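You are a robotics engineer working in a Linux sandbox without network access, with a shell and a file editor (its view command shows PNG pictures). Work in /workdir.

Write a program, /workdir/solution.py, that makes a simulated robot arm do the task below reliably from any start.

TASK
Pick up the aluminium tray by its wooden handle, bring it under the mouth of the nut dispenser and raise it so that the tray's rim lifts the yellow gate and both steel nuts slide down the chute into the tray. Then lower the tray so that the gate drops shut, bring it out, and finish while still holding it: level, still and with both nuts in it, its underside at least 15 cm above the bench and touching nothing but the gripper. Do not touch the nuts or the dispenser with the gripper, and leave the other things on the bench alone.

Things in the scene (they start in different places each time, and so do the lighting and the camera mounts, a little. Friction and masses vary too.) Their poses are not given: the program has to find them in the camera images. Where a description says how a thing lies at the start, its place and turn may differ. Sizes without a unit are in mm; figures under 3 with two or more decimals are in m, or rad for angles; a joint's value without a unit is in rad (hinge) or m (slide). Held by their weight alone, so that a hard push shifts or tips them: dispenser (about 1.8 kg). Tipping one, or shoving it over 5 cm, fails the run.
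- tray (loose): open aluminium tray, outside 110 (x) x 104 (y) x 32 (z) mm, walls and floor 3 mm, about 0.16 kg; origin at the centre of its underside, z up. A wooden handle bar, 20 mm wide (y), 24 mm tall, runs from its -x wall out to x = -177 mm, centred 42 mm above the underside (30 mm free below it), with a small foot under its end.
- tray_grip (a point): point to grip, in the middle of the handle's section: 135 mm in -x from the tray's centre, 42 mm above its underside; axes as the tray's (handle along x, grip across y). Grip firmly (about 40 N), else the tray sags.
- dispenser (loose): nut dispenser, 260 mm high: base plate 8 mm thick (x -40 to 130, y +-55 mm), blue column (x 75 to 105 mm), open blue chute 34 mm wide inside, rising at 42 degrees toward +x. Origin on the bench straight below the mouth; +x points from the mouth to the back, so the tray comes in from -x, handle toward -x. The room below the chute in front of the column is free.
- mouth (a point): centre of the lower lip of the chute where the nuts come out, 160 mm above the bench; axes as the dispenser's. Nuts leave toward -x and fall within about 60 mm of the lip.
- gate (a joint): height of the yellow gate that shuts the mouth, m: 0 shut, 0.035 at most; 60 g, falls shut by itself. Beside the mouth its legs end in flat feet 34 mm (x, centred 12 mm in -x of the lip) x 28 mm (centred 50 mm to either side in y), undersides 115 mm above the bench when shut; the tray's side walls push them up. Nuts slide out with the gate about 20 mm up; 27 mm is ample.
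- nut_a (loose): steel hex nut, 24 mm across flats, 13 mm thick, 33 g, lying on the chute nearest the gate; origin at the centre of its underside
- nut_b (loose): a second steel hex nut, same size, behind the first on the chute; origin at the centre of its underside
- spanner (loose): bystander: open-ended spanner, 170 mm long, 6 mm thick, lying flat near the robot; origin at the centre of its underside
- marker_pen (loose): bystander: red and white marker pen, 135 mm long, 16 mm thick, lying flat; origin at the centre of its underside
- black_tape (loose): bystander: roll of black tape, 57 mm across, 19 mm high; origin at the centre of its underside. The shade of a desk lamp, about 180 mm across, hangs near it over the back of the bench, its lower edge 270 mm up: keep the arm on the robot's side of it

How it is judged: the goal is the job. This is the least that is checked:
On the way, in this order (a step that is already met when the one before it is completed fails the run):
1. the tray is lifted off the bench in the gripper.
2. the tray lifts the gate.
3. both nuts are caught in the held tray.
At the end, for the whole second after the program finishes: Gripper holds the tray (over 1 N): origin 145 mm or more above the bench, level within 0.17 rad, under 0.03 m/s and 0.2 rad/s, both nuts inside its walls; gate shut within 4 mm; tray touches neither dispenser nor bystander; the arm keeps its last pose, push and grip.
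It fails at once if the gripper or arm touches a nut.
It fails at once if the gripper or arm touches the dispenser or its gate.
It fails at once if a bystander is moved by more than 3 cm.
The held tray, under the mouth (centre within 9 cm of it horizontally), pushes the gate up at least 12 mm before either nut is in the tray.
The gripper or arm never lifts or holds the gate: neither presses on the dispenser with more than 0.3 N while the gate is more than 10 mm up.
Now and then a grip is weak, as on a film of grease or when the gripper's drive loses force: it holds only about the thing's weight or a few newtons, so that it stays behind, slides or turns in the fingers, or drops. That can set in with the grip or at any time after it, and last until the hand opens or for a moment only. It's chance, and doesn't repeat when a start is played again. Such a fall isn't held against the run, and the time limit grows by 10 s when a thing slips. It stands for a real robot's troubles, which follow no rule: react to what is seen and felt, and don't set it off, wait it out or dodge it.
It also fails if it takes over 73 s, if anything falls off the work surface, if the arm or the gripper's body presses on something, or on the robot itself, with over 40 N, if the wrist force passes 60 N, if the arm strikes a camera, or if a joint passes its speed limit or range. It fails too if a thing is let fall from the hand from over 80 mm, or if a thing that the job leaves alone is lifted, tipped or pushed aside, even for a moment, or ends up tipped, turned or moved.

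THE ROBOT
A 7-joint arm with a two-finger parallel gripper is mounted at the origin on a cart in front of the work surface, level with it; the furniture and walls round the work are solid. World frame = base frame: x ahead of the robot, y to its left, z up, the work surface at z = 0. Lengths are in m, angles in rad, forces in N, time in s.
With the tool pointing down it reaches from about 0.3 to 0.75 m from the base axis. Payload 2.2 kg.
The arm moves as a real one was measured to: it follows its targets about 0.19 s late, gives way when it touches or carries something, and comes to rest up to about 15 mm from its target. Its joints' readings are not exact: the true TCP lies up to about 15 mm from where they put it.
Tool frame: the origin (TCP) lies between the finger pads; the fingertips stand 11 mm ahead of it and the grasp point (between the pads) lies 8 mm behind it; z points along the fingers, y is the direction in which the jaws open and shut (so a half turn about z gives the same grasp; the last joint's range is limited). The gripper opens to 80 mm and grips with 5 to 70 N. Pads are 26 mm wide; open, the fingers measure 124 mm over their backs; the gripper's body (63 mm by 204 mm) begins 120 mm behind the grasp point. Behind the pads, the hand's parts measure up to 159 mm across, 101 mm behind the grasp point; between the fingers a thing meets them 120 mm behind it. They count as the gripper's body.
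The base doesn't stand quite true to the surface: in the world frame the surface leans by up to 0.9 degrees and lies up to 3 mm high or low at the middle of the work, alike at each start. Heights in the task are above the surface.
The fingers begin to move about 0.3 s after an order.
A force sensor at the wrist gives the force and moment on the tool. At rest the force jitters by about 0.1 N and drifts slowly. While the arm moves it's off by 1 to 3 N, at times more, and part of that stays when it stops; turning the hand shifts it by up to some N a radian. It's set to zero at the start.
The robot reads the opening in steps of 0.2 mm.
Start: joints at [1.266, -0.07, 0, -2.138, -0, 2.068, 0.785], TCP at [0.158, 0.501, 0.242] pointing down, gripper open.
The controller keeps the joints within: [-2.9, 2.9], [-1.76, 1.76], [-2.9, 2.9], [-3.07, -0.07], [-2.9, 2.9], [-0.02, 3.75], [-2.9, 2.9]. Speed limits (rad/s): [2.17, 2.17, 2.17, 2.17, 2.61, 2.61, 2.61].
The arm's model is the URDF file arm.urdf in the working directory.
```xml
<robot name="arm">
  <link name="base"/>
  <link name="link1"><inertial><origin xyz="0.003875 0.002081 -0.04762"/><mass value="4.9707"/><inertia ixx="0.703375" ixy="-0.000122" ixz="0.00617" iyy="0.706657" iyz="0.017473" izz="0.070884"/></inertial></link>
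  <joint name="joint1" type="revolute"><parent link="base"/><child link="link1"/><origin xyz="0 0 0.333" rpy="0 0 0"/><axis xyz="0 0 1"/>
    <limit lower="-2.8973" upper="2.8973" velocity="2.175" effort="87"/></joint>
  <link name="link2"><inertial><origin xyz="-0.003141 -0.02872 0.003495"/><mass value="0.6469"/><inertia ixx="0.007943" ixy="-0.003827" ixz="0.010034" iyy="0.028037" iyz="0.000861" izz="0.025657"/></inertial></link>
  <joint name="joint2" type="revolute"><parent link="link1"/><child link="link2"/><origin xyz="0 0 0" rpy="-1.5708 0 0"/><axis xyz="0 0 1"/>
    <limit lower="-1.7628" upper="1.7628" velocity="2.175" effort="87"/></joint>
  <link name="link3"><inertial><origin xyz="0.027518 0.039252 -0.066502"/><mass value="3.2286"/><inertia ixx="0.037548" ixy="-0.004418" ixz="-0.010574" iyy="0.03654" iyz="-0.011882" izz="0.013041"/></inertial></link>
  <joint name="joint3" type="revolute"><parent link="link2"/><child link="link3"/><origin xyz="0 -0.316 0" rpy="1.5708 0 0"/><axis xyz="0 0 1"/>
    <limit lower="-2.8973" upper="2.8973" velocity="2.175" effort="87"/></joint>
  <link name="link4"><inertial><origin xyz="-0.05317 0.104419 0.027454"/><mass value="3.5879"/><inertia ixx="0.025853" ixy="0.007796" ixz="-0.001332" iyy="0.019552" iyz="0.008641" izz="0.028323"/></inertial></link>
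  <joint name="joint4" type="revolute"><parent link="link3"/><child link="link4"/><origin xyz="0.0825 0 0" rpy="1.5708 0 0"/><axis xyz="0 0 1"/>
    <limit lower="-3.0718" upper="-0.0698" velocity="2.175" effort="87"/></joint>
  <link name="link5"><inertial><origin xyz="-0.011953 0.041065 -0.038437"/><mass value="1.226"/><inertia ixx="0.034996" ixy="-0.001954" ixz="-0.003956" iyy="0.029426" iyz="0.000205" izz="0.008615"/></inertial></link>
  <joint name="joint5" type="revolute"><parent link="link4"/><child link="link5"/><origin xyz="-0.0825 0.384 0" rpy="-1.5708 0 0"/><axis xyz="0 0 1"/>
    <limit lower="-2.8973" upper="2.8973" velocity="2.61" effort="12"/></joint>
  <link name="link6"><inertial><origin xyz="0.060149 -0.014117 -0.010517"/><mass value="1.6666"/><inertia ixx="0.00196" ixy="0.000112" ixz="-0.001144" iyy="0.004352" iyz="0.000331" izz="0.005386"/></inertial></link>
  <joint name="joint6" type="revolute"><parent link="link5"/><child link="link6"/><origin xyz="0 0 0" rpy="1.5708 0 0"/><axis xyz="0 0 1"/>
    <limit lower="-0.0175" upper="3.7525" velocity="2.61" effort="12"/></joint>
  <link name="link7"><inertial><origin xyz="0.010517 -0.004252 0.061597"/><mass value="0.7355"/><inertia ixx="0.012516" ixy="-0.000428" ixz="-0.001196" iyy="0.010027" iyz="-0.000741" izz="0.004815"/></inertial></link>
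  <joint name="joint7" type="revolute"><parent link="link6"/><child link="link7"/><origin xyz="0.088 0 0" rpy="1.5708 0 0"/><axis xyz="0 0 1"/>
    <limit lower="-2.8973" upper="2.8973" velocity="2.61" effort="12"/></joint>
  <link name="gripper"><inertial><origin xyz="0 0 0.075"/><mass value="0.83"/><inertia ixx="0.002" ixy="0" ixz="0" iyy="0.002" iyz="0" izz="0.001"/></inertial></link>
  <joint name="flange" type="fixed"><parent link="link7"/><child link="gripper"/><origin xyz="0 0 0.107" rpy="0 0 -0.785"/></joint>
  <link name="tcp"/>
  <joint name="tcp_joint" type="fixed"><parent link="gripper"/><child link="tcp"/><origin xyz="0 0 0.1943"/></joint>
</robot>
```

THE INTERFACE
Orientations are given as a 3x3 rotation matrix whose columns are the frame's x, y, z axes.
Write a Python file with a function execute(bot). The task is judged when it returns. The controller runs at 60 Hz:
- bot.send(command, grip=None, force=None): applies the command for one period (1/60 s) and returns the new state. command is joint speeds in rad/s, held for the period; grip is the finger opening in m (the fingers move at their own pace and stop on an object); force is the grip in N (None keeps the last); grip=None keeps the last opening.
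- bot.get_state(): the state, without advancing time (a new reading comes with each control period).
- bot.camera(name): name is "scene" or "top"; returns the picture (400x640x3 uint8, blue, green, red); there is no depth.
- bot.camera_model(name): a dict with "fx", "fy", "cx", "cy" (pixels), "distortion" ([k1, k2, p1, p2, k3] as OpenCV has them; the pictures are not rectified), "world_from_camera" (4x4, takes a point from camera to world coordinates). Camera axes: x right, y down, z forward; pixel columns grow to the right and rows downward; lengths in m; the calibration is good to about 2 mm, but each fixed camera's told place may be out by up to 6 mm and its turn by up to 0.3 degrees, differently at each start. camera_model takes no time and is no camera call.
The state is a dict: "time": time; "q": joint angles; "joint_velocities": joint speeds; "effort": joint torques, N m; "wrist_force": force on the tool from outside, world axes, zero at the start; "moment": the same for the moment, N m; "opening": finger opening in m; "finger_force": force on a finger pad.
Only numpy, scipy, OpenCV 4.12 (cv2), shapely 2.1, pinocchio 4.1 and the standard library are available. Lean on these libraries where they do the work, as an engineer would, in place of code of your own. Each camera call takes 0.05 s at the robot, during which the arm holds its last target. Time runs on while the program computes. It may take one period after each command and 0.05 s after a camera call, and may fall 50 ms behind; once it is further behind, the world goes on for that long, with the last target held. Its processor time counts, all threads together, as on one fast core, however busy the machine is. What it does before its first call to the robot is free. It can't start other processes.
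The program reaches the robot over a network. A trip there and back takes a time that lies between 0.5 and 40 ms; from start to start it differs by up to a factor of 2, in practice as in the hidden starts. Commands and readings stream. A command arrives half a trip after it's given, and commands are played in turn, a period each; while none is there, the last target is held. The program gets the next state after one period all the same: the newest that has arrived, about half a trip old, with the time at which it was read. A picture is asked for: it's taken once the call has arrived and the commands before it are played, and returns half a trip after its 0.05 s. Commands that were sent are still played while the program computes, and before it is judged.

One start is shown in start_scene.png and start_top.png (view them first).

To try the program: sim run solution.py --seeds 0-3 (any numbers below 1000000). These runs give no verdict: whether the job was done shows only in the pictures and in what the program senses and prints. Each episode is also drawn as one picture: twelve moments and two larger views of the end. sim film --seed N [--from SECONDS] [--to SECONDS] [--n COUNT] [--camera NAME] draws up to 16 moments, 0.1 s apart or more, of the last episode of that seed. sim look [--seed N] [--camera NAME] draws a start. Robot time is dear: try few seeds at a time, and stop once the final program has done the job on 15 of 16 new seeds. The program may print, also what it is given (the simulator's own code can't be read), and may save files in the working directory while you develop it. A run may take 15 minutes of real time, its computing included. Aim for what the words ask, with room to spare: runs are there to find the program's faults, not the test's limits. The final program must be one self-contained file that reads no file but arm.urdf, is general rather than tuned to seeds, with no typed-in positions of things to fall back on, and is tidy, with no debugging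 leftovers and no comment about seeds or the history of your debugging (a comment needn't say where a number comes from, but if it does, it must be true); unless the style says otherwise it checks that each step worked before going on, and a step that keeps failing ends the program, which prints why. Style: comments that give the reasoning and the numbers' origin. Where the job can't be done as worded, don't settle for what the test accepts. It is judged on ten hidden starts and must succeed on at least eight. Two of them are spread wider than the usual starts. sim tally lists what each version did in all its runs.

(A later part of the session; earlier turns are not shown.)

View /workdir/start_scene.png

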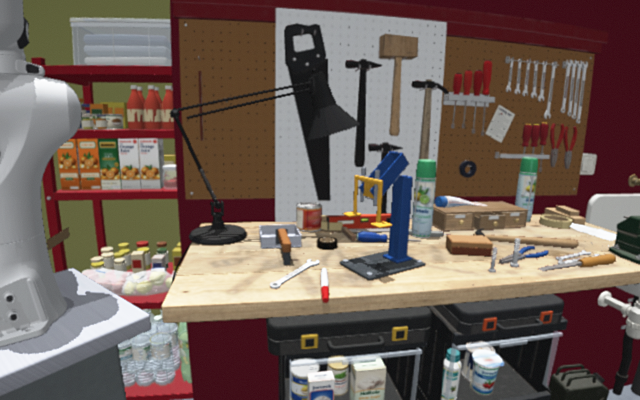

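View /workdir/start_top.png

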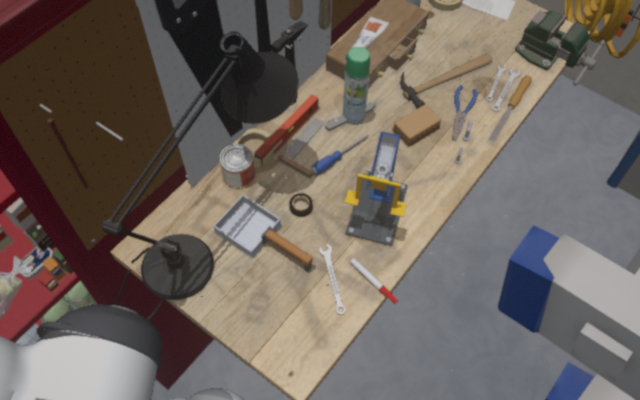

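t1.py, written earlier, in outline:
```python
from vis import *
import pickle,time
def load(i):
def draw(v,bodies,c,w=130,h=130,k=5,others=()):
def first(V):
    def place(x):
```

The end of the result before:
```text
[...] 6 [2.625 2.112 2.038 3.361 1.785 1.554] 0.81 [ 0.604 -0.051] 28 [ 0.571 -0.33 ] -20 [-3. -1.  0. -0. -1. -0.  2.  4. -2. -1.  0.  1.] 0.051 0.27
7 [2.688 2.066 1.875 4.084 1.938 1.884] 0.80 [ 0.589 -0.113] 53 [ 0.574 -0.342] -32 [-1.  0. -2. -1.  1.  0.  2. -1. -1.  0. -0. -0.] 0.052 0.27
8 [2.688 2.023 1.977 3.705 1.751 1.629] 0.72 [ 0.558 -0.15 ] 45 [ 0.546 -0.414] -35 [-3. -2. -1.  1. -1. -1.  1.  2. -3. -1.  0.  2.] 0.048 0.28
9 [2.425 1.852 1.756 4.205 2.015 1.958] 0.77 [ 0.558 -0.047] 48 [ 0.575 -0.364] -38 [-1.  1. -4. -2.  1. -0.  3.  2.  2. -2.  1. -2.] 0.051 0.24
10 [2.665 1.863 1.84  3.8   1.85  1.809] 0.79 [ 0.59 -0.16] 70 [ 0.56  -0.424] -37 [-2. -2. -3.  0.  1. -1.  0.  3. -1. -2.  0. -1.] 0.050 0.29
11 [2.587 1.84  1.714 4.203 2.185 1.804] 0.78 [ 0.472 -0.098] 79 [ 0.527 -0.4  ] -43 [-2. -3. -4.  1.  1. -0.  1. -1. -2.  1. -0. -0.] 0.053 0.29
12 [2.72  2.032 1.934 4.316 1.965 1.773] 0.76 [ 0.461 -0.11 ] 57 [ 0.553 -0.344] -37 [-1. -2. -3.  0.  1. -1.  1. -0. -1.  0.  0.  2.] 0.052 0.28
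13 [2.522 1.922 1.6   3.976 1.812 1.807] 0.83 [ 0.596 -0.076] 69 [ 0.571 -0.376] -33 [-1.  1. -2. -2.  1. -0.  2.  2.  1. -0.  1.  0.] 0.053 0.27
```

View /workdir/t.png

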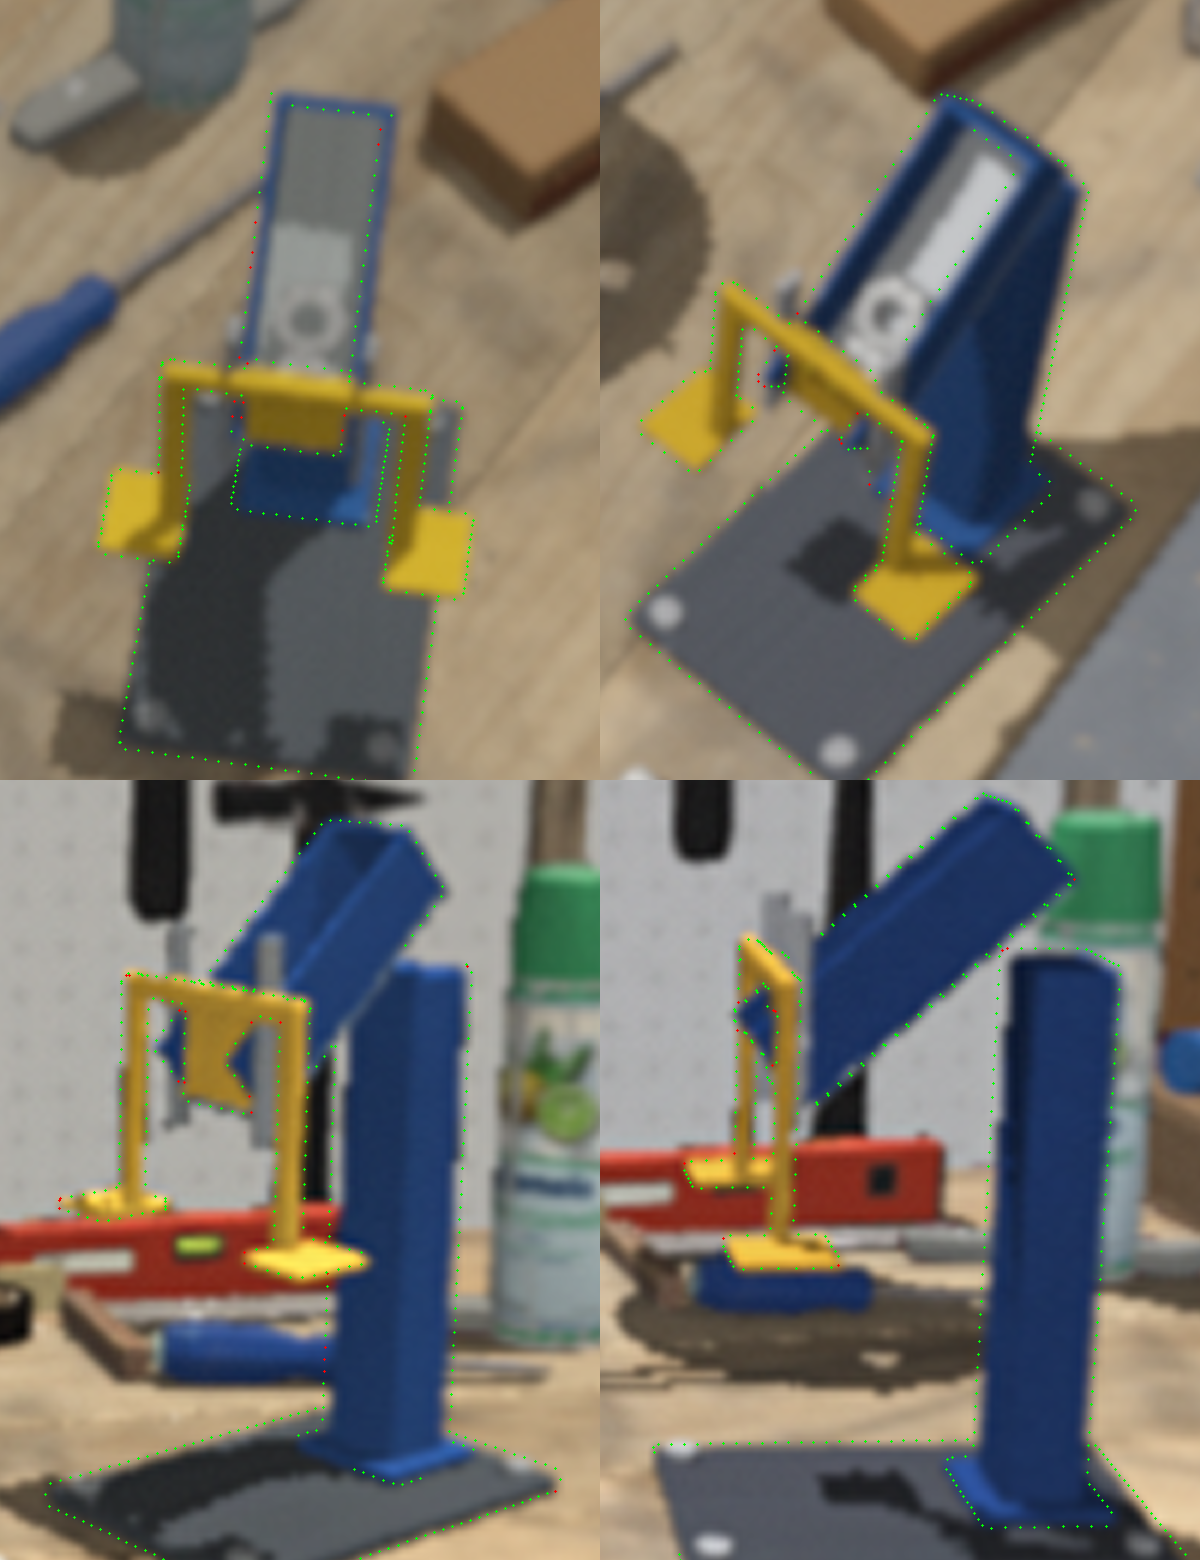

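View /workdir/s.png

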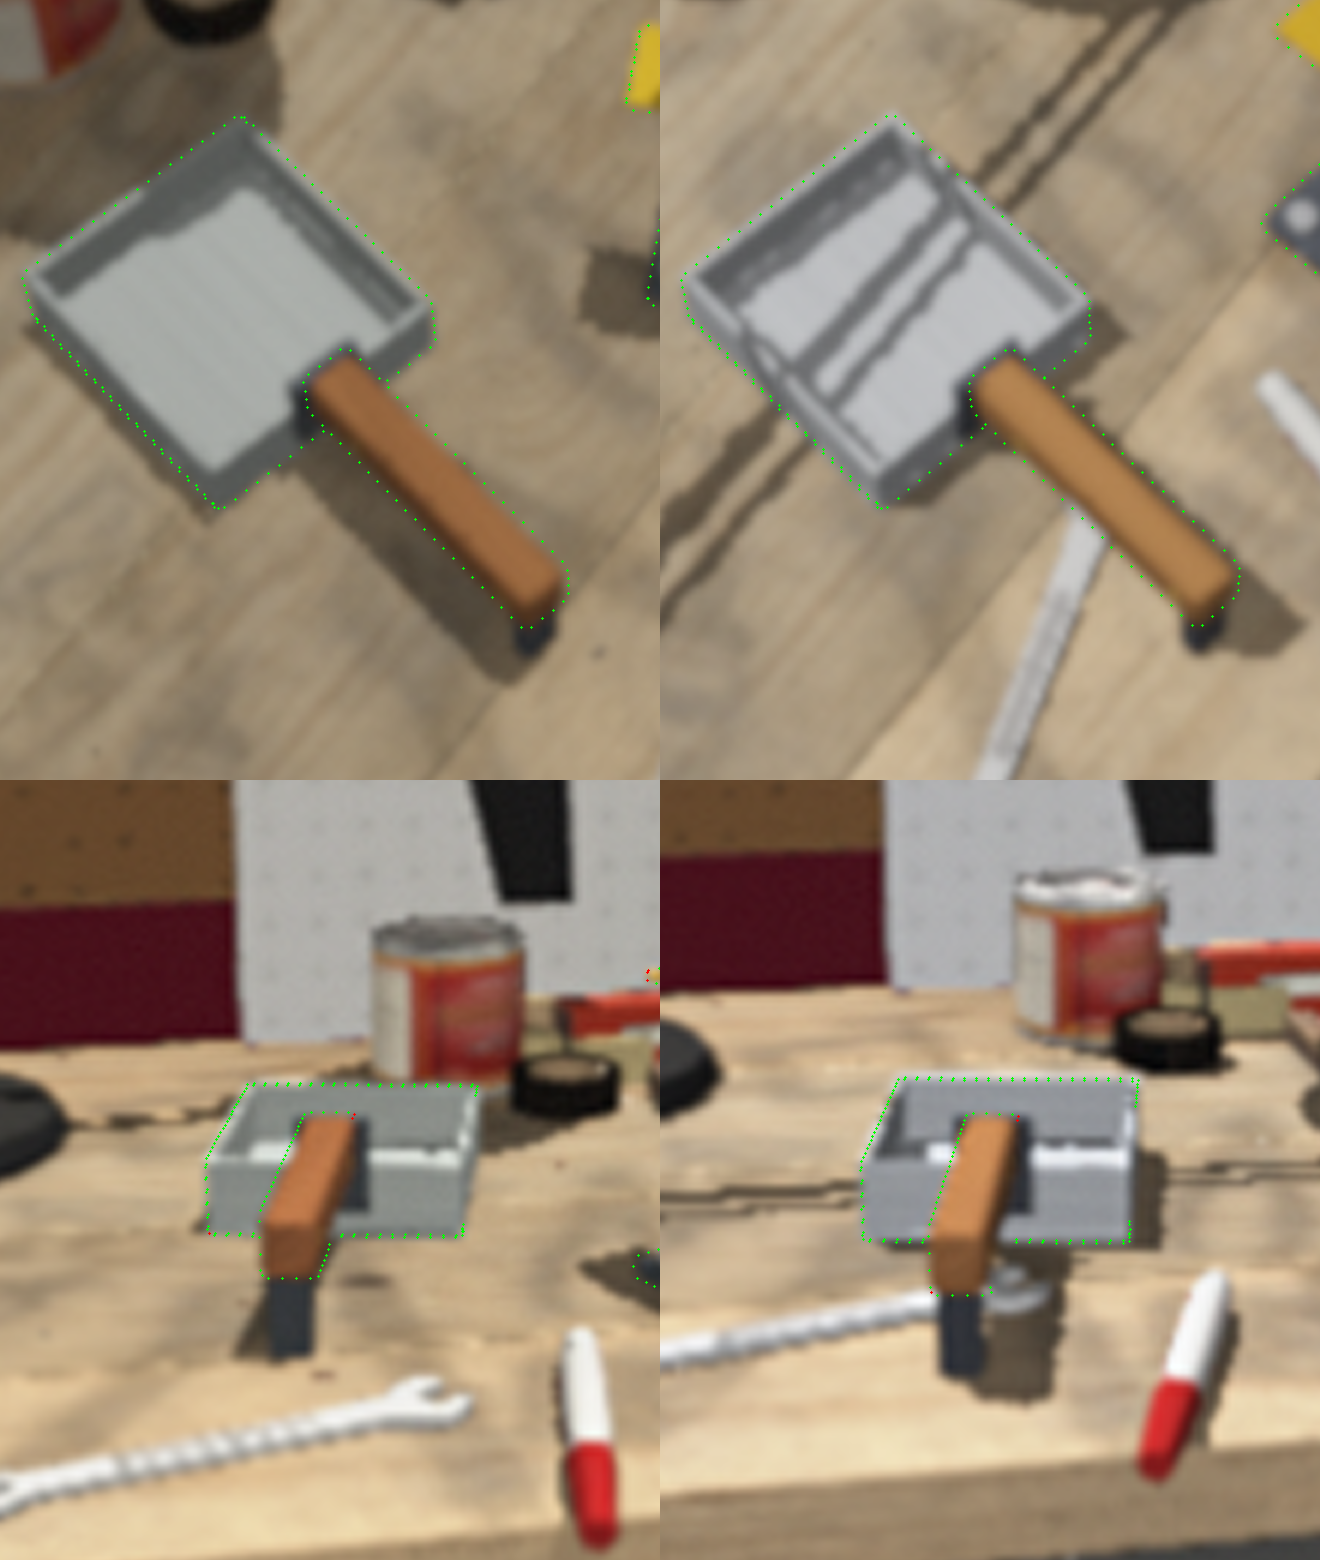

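```bash
cd /workdir; cat > arm.py <<'E'
DT = 1 / 60
DOWN = pose(roll=np.pi)
class Arm:
    def __init__(self, bot):
        self.bot = bot
        self.model = pin.buildModelFromUrdf("arm.urdf")
        self.data = self.model.createData()
        self.tcp = self.model.getFrameId("tcp")
        self.state = bot.get_state()
        self.target = np.array(self.state["q"])
        self.log=[]
    def fk(self, q):
        pin.framesForwardKinematics(self.model, self.data, np.asarray(q))
        return self.data.oMf[self.tcp].homogeneous.copy()
    def ik(self, T, q, rounds=3):
        for _ in range(rounds):
            now = self.fk(q)
            error = np.r_[T[:3, 3] - now[:3, 3], pin.log3(T[:3, :3] @ now[:3, :3].T)]
            J = pin.computeFrameJacobian(self.model, self.data, q, self.tcp, pin.LOCAL_WORLD_ALIGNED)
            J[:, 2] = 0
            q = q + J.T @ np.linalg.solve(J @ J.T + 1e-5 * np.eye(6), error)
        return q
    def send(self, q, **grip):
        speed = np.clip((q - self.target) / DT, -1.6, 1.6)
        self.target = self.target + speed * DT
        self.state = self.bot.send(speed, **grip)
        self.log.append((self.target,self.state))
    def wait(self,t,**grip):
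        for _ in range(int(t/DT)): self.send(self.target,**grip)
    def jmove(self,q,t):
        q0=self.target
        for s in np.linspace(0,1,int(t/DT))[1:]: self.send(q0+(q-q0)*s**3*(10-15*s+6*s*s))
    def move(self,T,t):
        A=self.fk(self.target); w=pin.log3(T[:3,:3]@A[:3,:3].T)
        for s in np.linspace(0,1,int(t/DT))[1:]:
            s=s**3*(10-15*s+6*s*s); B=np.eye(4);B[:3,:3]=pin.exp3(w*s)@A[:3,:3];B[:3,3]=A[:3,3]+s*(T[:3,3]-A[:3,3])
            self.send(self.ik(B,self.target))
E
cat > ex.py <<'E'
import pickle
def execute(bot):
    arm=Arm(bot); shots=[]
    M={n:bot.camera_model(n) for n in("top","scene")}
    def shot():
        im={n:bot.camera(n) for n in M}; shots.append((im,arm.state,arm.target)); 
        print(round(arm.state["time"],2),(arm.fk(arm.state["q"])-arm.fk(arm.target))[:3,3].round(4),arm.state["wrist_force"].round(2),arm.state["moment"].round(3))
        return im
    im=shot(); V=[View(im[n],M[n],np.zeros(6)) for n in M]
    T=search(V,TRAY_CUES)[0][1];D=search(V,DISPENSER_CUES)[0][1]
    G=T@pose(-.135,0,.034)@DOWN
    def polar(a,r,z): return pose(r*np.cos(a),r*np.sin(a),z,a)@DOWN
    arm.move(polar(1.266,.33,.3),1.3)
    q=arm.target.copy();q[0]=np.arctan2(G[1,3],G[0,3]); arm.jmove(q,2.2)
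    arm.move(pose(z=.08)@G,2);arm.wait(1);shot()
    arm.move(pose(z=.03)@G,1);arm.wait(1);shot()
    arm.move(pose(z=.10)@G,1);arm.wait(1,grip=.02);shot()
    arm.move(D@pose(-.25,0,.12)@DOWN,2);arm.wait(1);shot()
    arm.move(D@pose(-.16,0,.12)@DOWN,1);arm.wait(1);shot()
    f="data/h%d.pkl"%int(abs(M["top"]["world_from_camera"][0,3])*1e9)
    pickle.dump((M,shots,arm.log),open(f,"wb"));print("FILE",f)
E
cat vis.py arm.py ex.py > probe2.py; sim run probe2.py --seeds 0-1 | tee o.txt;  awk '/^seed/{s=$2; sub(":","",s)} /FILE/{print "mv",$2,"data/h" s ".pkl"}' o.txt | sh
cat > v.py <<'E'
import pickle,numpy as np,cv2
M,sh,log=pickle.load(open("data/h0.pkl","rb"))
cv2.imwrite("t.png",np.vstack([np.hstack([cv2.resize(sh[i][0][n][50:340,150:480],None,fx=2,fy=2,interpolation=cv2.INTER_CUBIC) for n in M]) for i in(2,4,5)]))
E
python3 v.py
```

View /workdir/t.png

```text
seed 0: ran (17.55 s, 0.23 s of it while the program computed)
  peaks (forces smoothed over 0.04 s; joint_speed as a share of its limit): {'wrist_N': 1.23, 'joint_speed': 0.64}
  printed:
    0.0 [0. 0. 0.] [0. 0. 0.] [-0.002 -0.002 -0.004]
    6.78 [-0.0057  0.0045 -0.0004] [ 2.62 -1.13 -0.15] [-0.062 -0.076 -0.032]
    8.88 [-0.0015  0.0028  0.0004] [ 2.66 -1.56 -0.01] [-0.06  -0.088 -0.005]
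    10.96 [ 0.0035  0.0012 -0.0047] [ 2.76 -1.31 -0.07] [-0.037 -0.052 -0.022]
    14.05 [ 0.0001 -0.0029 -0.0042] [ 2.41 -7.82 -0.15] [-0.184 -0.156 -0.067]
    16.14 [-0.0019  0.0037 -0.0025] [ 2.74 -7.9  -0.16] [-0.181 -0.099 -0.082]
    FILE data/h147429047.pkl
seed 1: ran (17.62 s, 0.24 s of it while the program computed)
  peaks (forces smoothed over 0.04 s; joint_speed as a share of its limit): {'wrist_N': 1.23, 'joint_speed': 0.66}
  printed:
    0.0 [0. 0. 0.] [0. 0. 0.] [ 0.004 -0.008  0.002]
    6.8 [-0.0055  0.0048 -0.0004] [-2.63 -0.35 -0.27] [ 0.002  0.031 -0.   ]
    8.9 [-0.0015  0.0029  0.0004] [-2.07 -0.46  0.42] [-0.002  0.006 -0.004]
    11.0 [ 0.0035  0.0011 -0.0047] [-2.   -0.74 -0.02] [ 0.004  0.055 -0.004]
    14.1 [ 0.0021  0.0005 -0.0035] [-4.47  0.92  0.14] [ 0.041  0.    -0.018]
    16.2 [-0.003  -0.     -0.0021] [-4.82  0.69 -0.14] [ 0.071  0.061 -0.028]
    FILE data/h147632194.pkl
seed 0 drawn, picture: /workdir/pics/film_16_0.png
seed 1 drawn, picture: /workdir/pics/film_16_1.png
2 run
```

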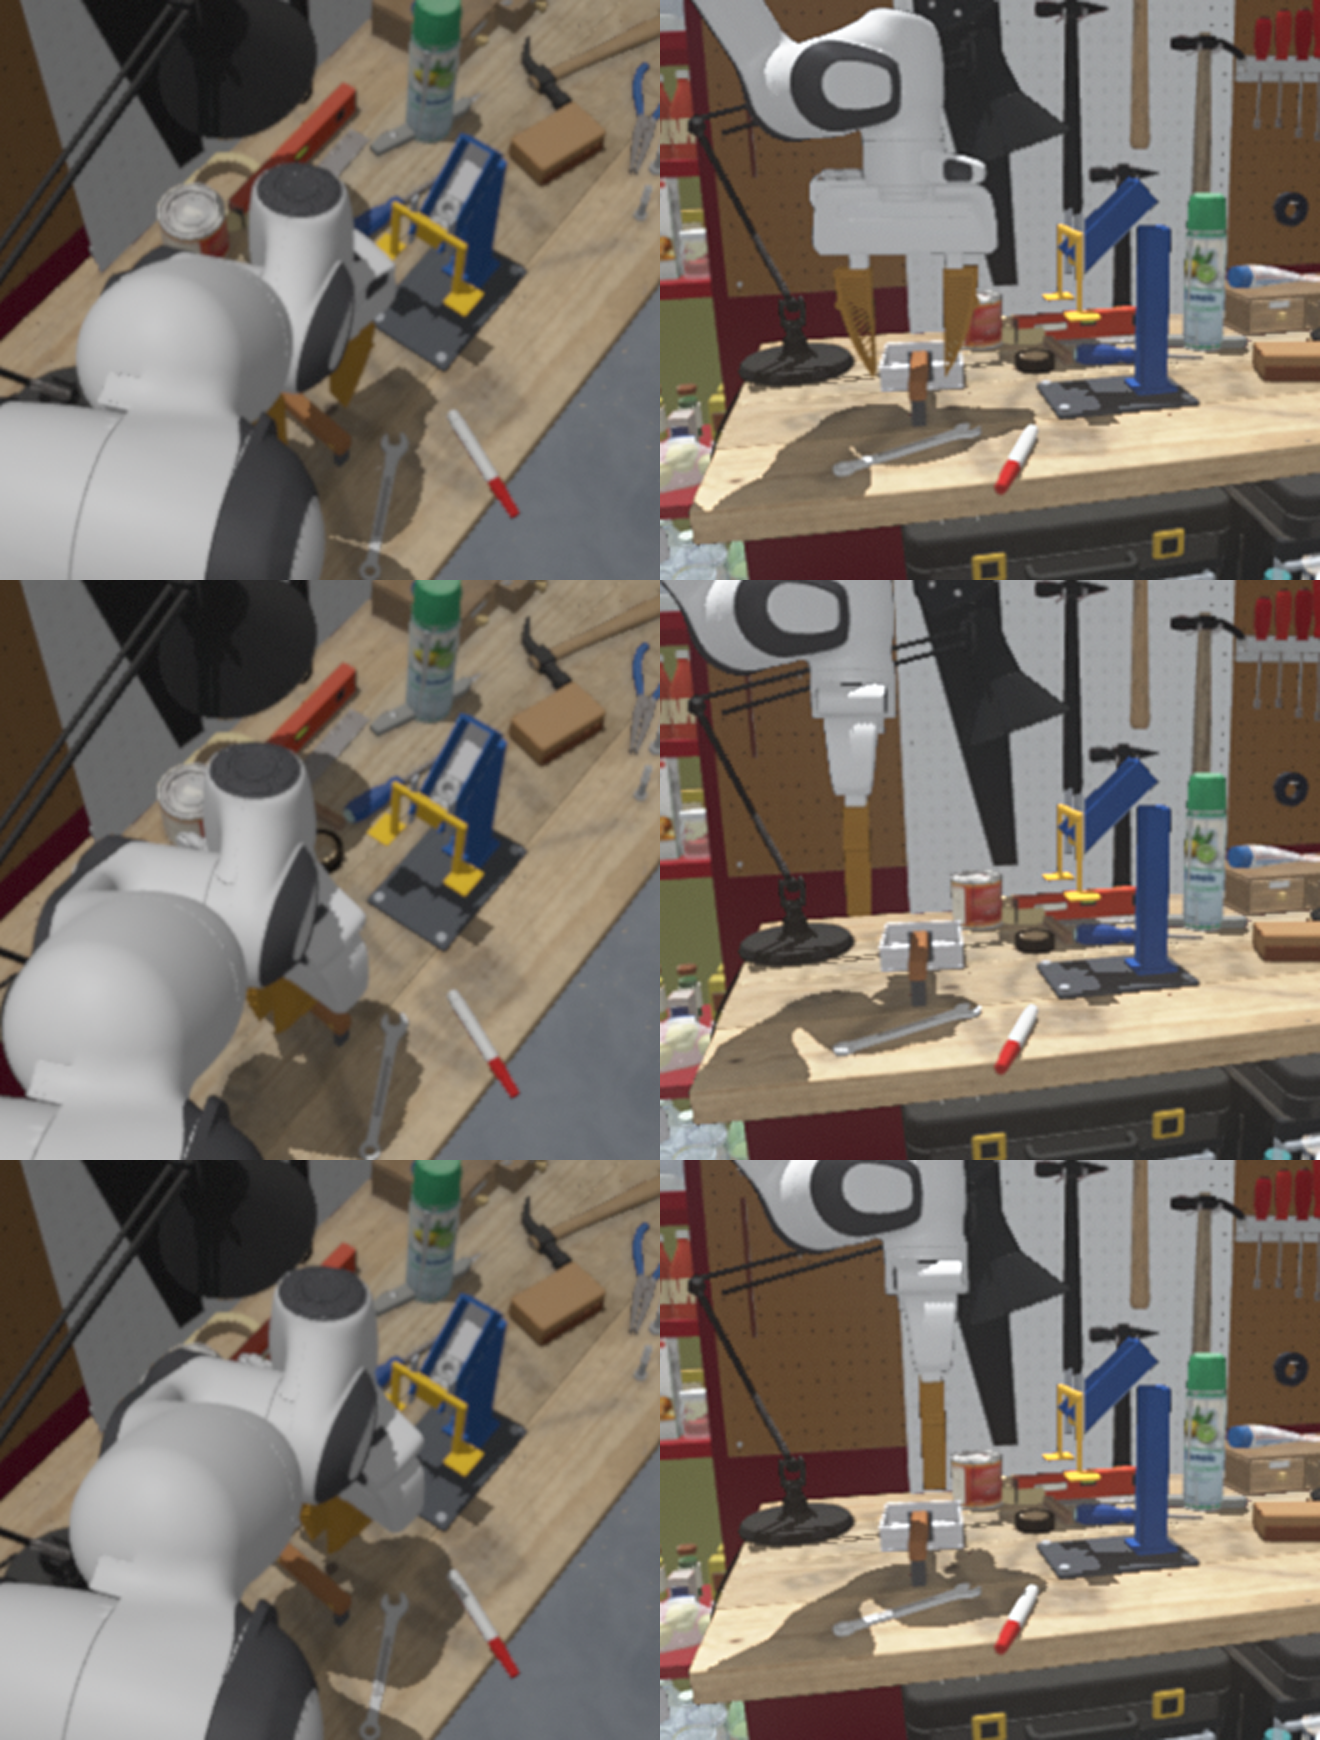

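```bash
cd /workdir; cat > v.py <<'E'
import pickle,numpy as np,cv2
exec(open("vis.py").read());exec(open("arm.py").read())
class B: 
    def get_state(s): return {"q":np.zeros(7)}
arm=Arm(B())
rows=[]
for f,n in(("h0","scene"),("h1","scene"),("h0","top"),):
  M,sh,log=pickle.load(open(f"data/{f}.pkl","rb"));r=[]
  for i in(1,3,5):
    v=View(sh[i][0][n],M[n],np.zeros(6));H=arm.fk(sh[i][1]["q"]);k=6
    o=(v.project(apply(H,[0,0,-.05]))-[45,45]).astype(int)
    im=cv2.warpAffine(v.image,np.array([[k,0,-o[0]*k],[0,k,-o[1]*k]],float),(90*k,90*k),flags=cv2.INTER_CUBIC)
    w=sh[i][1]["opening"]*500
    for u in v.project(apply(H,grid([-13,13],[-w,w],[11,-109]))): cv2.circle(im,tuple(((u-o)*k).astype(int).tolist()),2,(0,255,0),-1)
    r.append(im)
    if i==5:
      hs=cv2.cvtColor(v.image.astype(np.float32),cv2.COLOR_BGR2HSV)
      print(f,n,sample(hs,v.project(apply(H,grid([0],[-15],[-80,-60,-40,-20])))[None]).round(2))
  rows.append(np.hstack(r))
cv2.imwrite("t.png",np.vstack(rows))
import t1
for i in range(14):
    V=t1.load(i);B=t1.first(V)[0];s=""
    for v in V:
        hs=cv2.cvtColor(v.image.astype(np.float32),cv2.COLOR_BGR2HSV)
        for T,p in((B[0][1],grid(range(-160,-70,10),[0],[50])),(B[0][1],grid([-20,0,20],[-30,0,30],[12])),(B[1][1],grid([-10],[-41],range(130,200,10))),(B[1][1],grid([-20,-5],[-54],[117]))):
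            s+=" %3.0f %.2f %3.0f |"%tuple(np.median(sample(hs,v.project(apply(T,p))[None])[0],0))
    print(s)
E
python3 v.py
```

View /workdir/t.png

```text
h0 scene [[[ 34.77   0.59 124.96]
  [ 34.49   0.58 124.44]
  [ 34.72   0.59 124.33]
  [ 33.71   0.59 124.09]]]
h1 scene [[[ 34.41   0.7  113.33]
  [ 34.88   0.69 113.64]
  [ 34.89   0.7  114.  ]
  [ 33.7    0.69 116.04]]]
h0 top [[[2.4369e+02 4.0000e-02 4.5550e+01]
  [2.8283e+02 4.0000e-02 3.7920e+01]
  [3.4670e+01 4.3000e-01 5.8470e+01]
  [3.8210e+01 6.9000e-01 8.1710e+01]]]
  28 0.54 154 | 282 0.01 194 |  45 0.78 132 |  47 0.77 201 |  26 0.52 205 | 227 0.01 195 |  41 0.63 174 |  53 0.61 255 |
  27 0.58 154 | 118 0.02 172 |  45 0.80 117 |  48 0.78 209 |  24 0.61 189 |  72 0.07 141 |  42 0.74 175 |  52 0.65 253 |
  31 0.54 178 | 218 0.02 188 |  44 0.79 132 |  46 0.79 196 |  27 0.57 206 | 215 0.06 156 |  40 0.72 157 |  43 0.70 233 |
  29 0.54 149 | 221 0.03 188 |  43 0.77 102 |  46 0.77 200 |  27 0.56 186 | 207 0.05 137 |  41 0.73 127 |  50 0.65 251 |
  30 0.53 179 | 240 0.01 201 |  45 0.79  99 |  50 0.77 200 |  26 0.55 216 | 304 0.04 148 |  41 0.66 150 |  49 0.64 248 |
  29 0.57 166 | 240 0.02 202 |  45 0.81  90 |  58 0.74 199 |  27 0.58 224 | 154 0.03 138 |  40 0.69 160 |  60 0.55 255 |
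  29 0.51 150 | 263 0.02 151 |  43 0.61 102 |  52 0.71 180 |  27 0.55 198 | 233 0.07 197 |  42 0.68 157 |  50 0.64 248 |
  28 0.58 130 | 212 0.03 184 |  46 0.84  73 |  48 0.80 184 |  27 0.55 211 | 143 0.03 200 |  43 0.69 136 |  56 0.58 254 |
  28 0.57 168 | 223 0.03 208 |  43 0.82 125 |  56 0.74 201 |  25 0.57 204 |  34 0.04 184 |  38 0.71 191 |  54 0.61 253 |
  30 0.57 170 |  11 0.01 210 |  45 0.81  96 |  48 0.77 193 |  27 0.57 226 | 158 0.13 162 |  42 0.75 148 |  52 0.63 250 |
  27 0.51 165 | 243 0.02 194 |  44 0.73 130 |  47 0.75 211 |  24 0.55 187 | 240 0.01 154 |  41 0.68 193 |  48 0.65 247 |
  29 0.56 155 | 214 0.02 187 |  45 0.79 113 |  46 0.80 154 |  25 0.60 137 | 223 0.02 125 |  41 0.73 150 |  42 0.74 133 |
  29 0.54 168 |  12 0.02 210 |  45 0.81  97 |  53 0.74 210 |  26 0.56 209 | 194 0.09 211 |  41 0.62 131 |  56 0.59 255 |
  29 0.52 151 | 195 0.04 197 |  45 0.62 102 |  48 0.72 181 |  26 0.59 178 | 200 0.08 139 |  43 0.74 127 |  48 0.68 238 |
```

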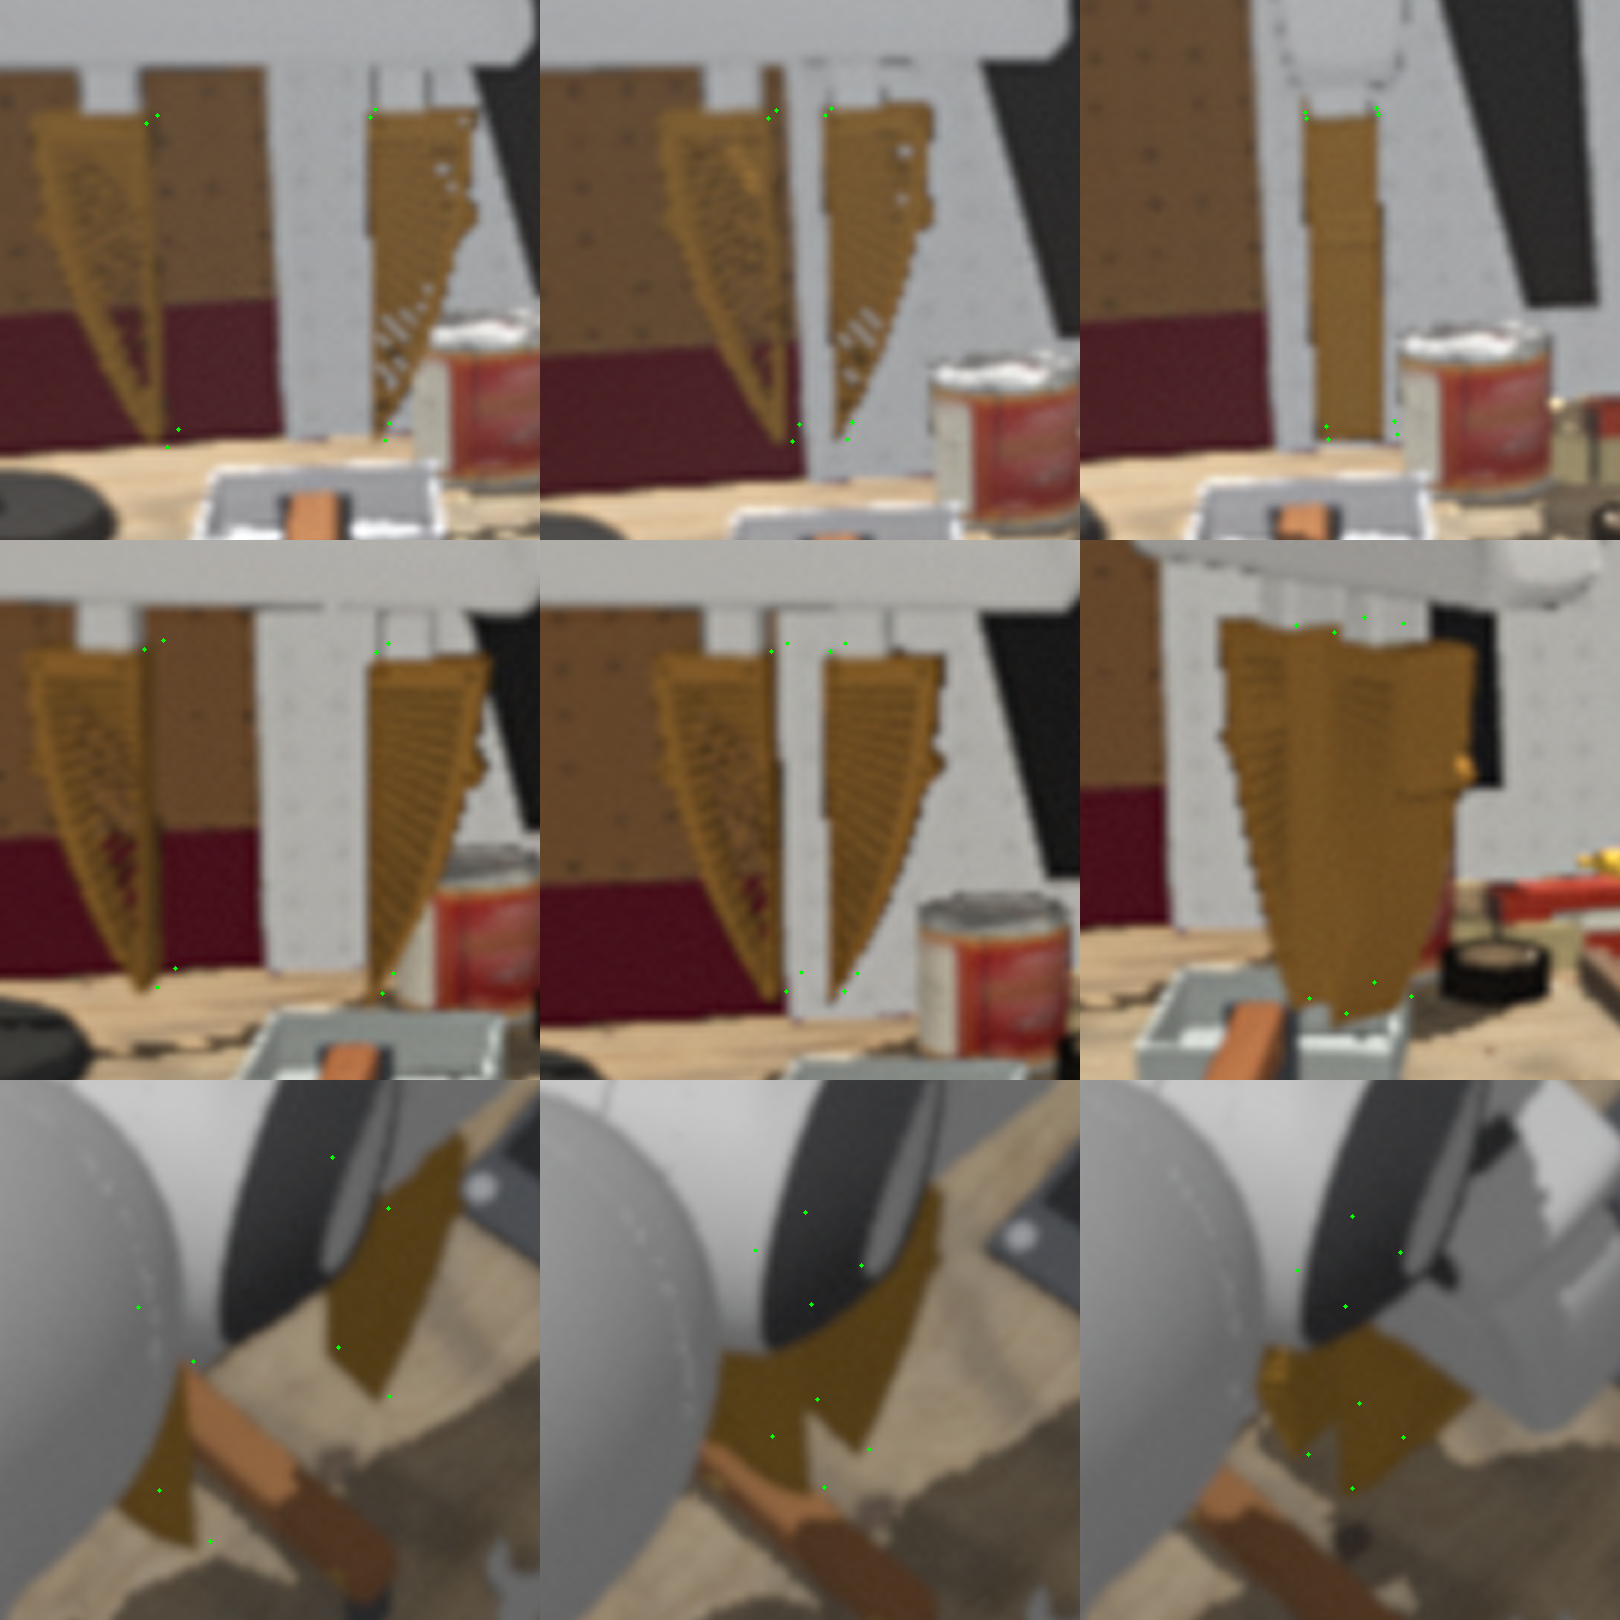

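```bash
cd /workdir; python3 -c "import matplotlib" ; cat > pl.py <<'E'
import numpy as np,cv2
def plot(t,series,f="t.png",W=1500,H=230):
    out=[]
    for name,Y in series:
        Y=np.asarray(Y,float).reshape(len(t),-1); im=np.full((H,W,3),255,np.uint8); lo,hi=Y.min(),Y.max()+1e-9
        X=(t-t[0])/(t[-1]-t[0])*(W-70)+60
        for s in range(int(t[0])+1,int(t[-1])+1):
            x=int((s-t[0])/(t[-1]-t[0])*(W-70)+60); cv2.line(im,(x,0),(x,H),(225,)*3); cv2.putText(im,str(s),(x,H-3),0,.35,(0,0,0))
        for v in np.linspace(lo,hi,5):
            y=int(H-15-(v-lo)/(hi-lo)*(H-30)); cv2.line(im,(60,y),(W,y),(225,)*3); cv2.putText(im,"%.3g"%v,(0,y+4),0,.4,(0,0,0))
        for k,y in enumerate(Y.T):
            cv2.polylines(im,[np.c_[X,H-15-(y-lo)/(hi-lo)*(H-30)].astype(np.int32)],False,[(0,0,220),(0,160,0),(220,0,0),(0,160,200),(200,0,200),(160,160,0),(0,0,0)][k%7],1,cv2.LINE_AA)
        cv2.putText(im,name,(70,14),0,.5,(0,0,0)); out.append(im)
    cv2.imwrite(f,np.vstack(out))
E
cat > v.py <<'E'
import pickle,numpy as np
from pl import plot
M,sh,log=pickle.load(open("data/h0.pkl","rb"))
t=np.array([s["time"] for _,s in log]);g=lambda k:np.array([s[k] for _,s in log]);T=np.array([a for a,_ in log])
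Td=np.array([np.interp(t-.2,t,T[:,j]) for j in range(7)]).T
plot(t,[("qd",g("joint_velocities")),("q-delayed target",g("q")-Td),("F",g("wrist_force")),("M",g("moment")),("open",g("opening"))])
E
python3 v.py
```

View /workdir/t.png

```text
Traceback (most recent call last):
  File "<string>", line 1, in <module>
    import matplotlib
ModuleNotFoundError: No module named 'matplotlib'
```

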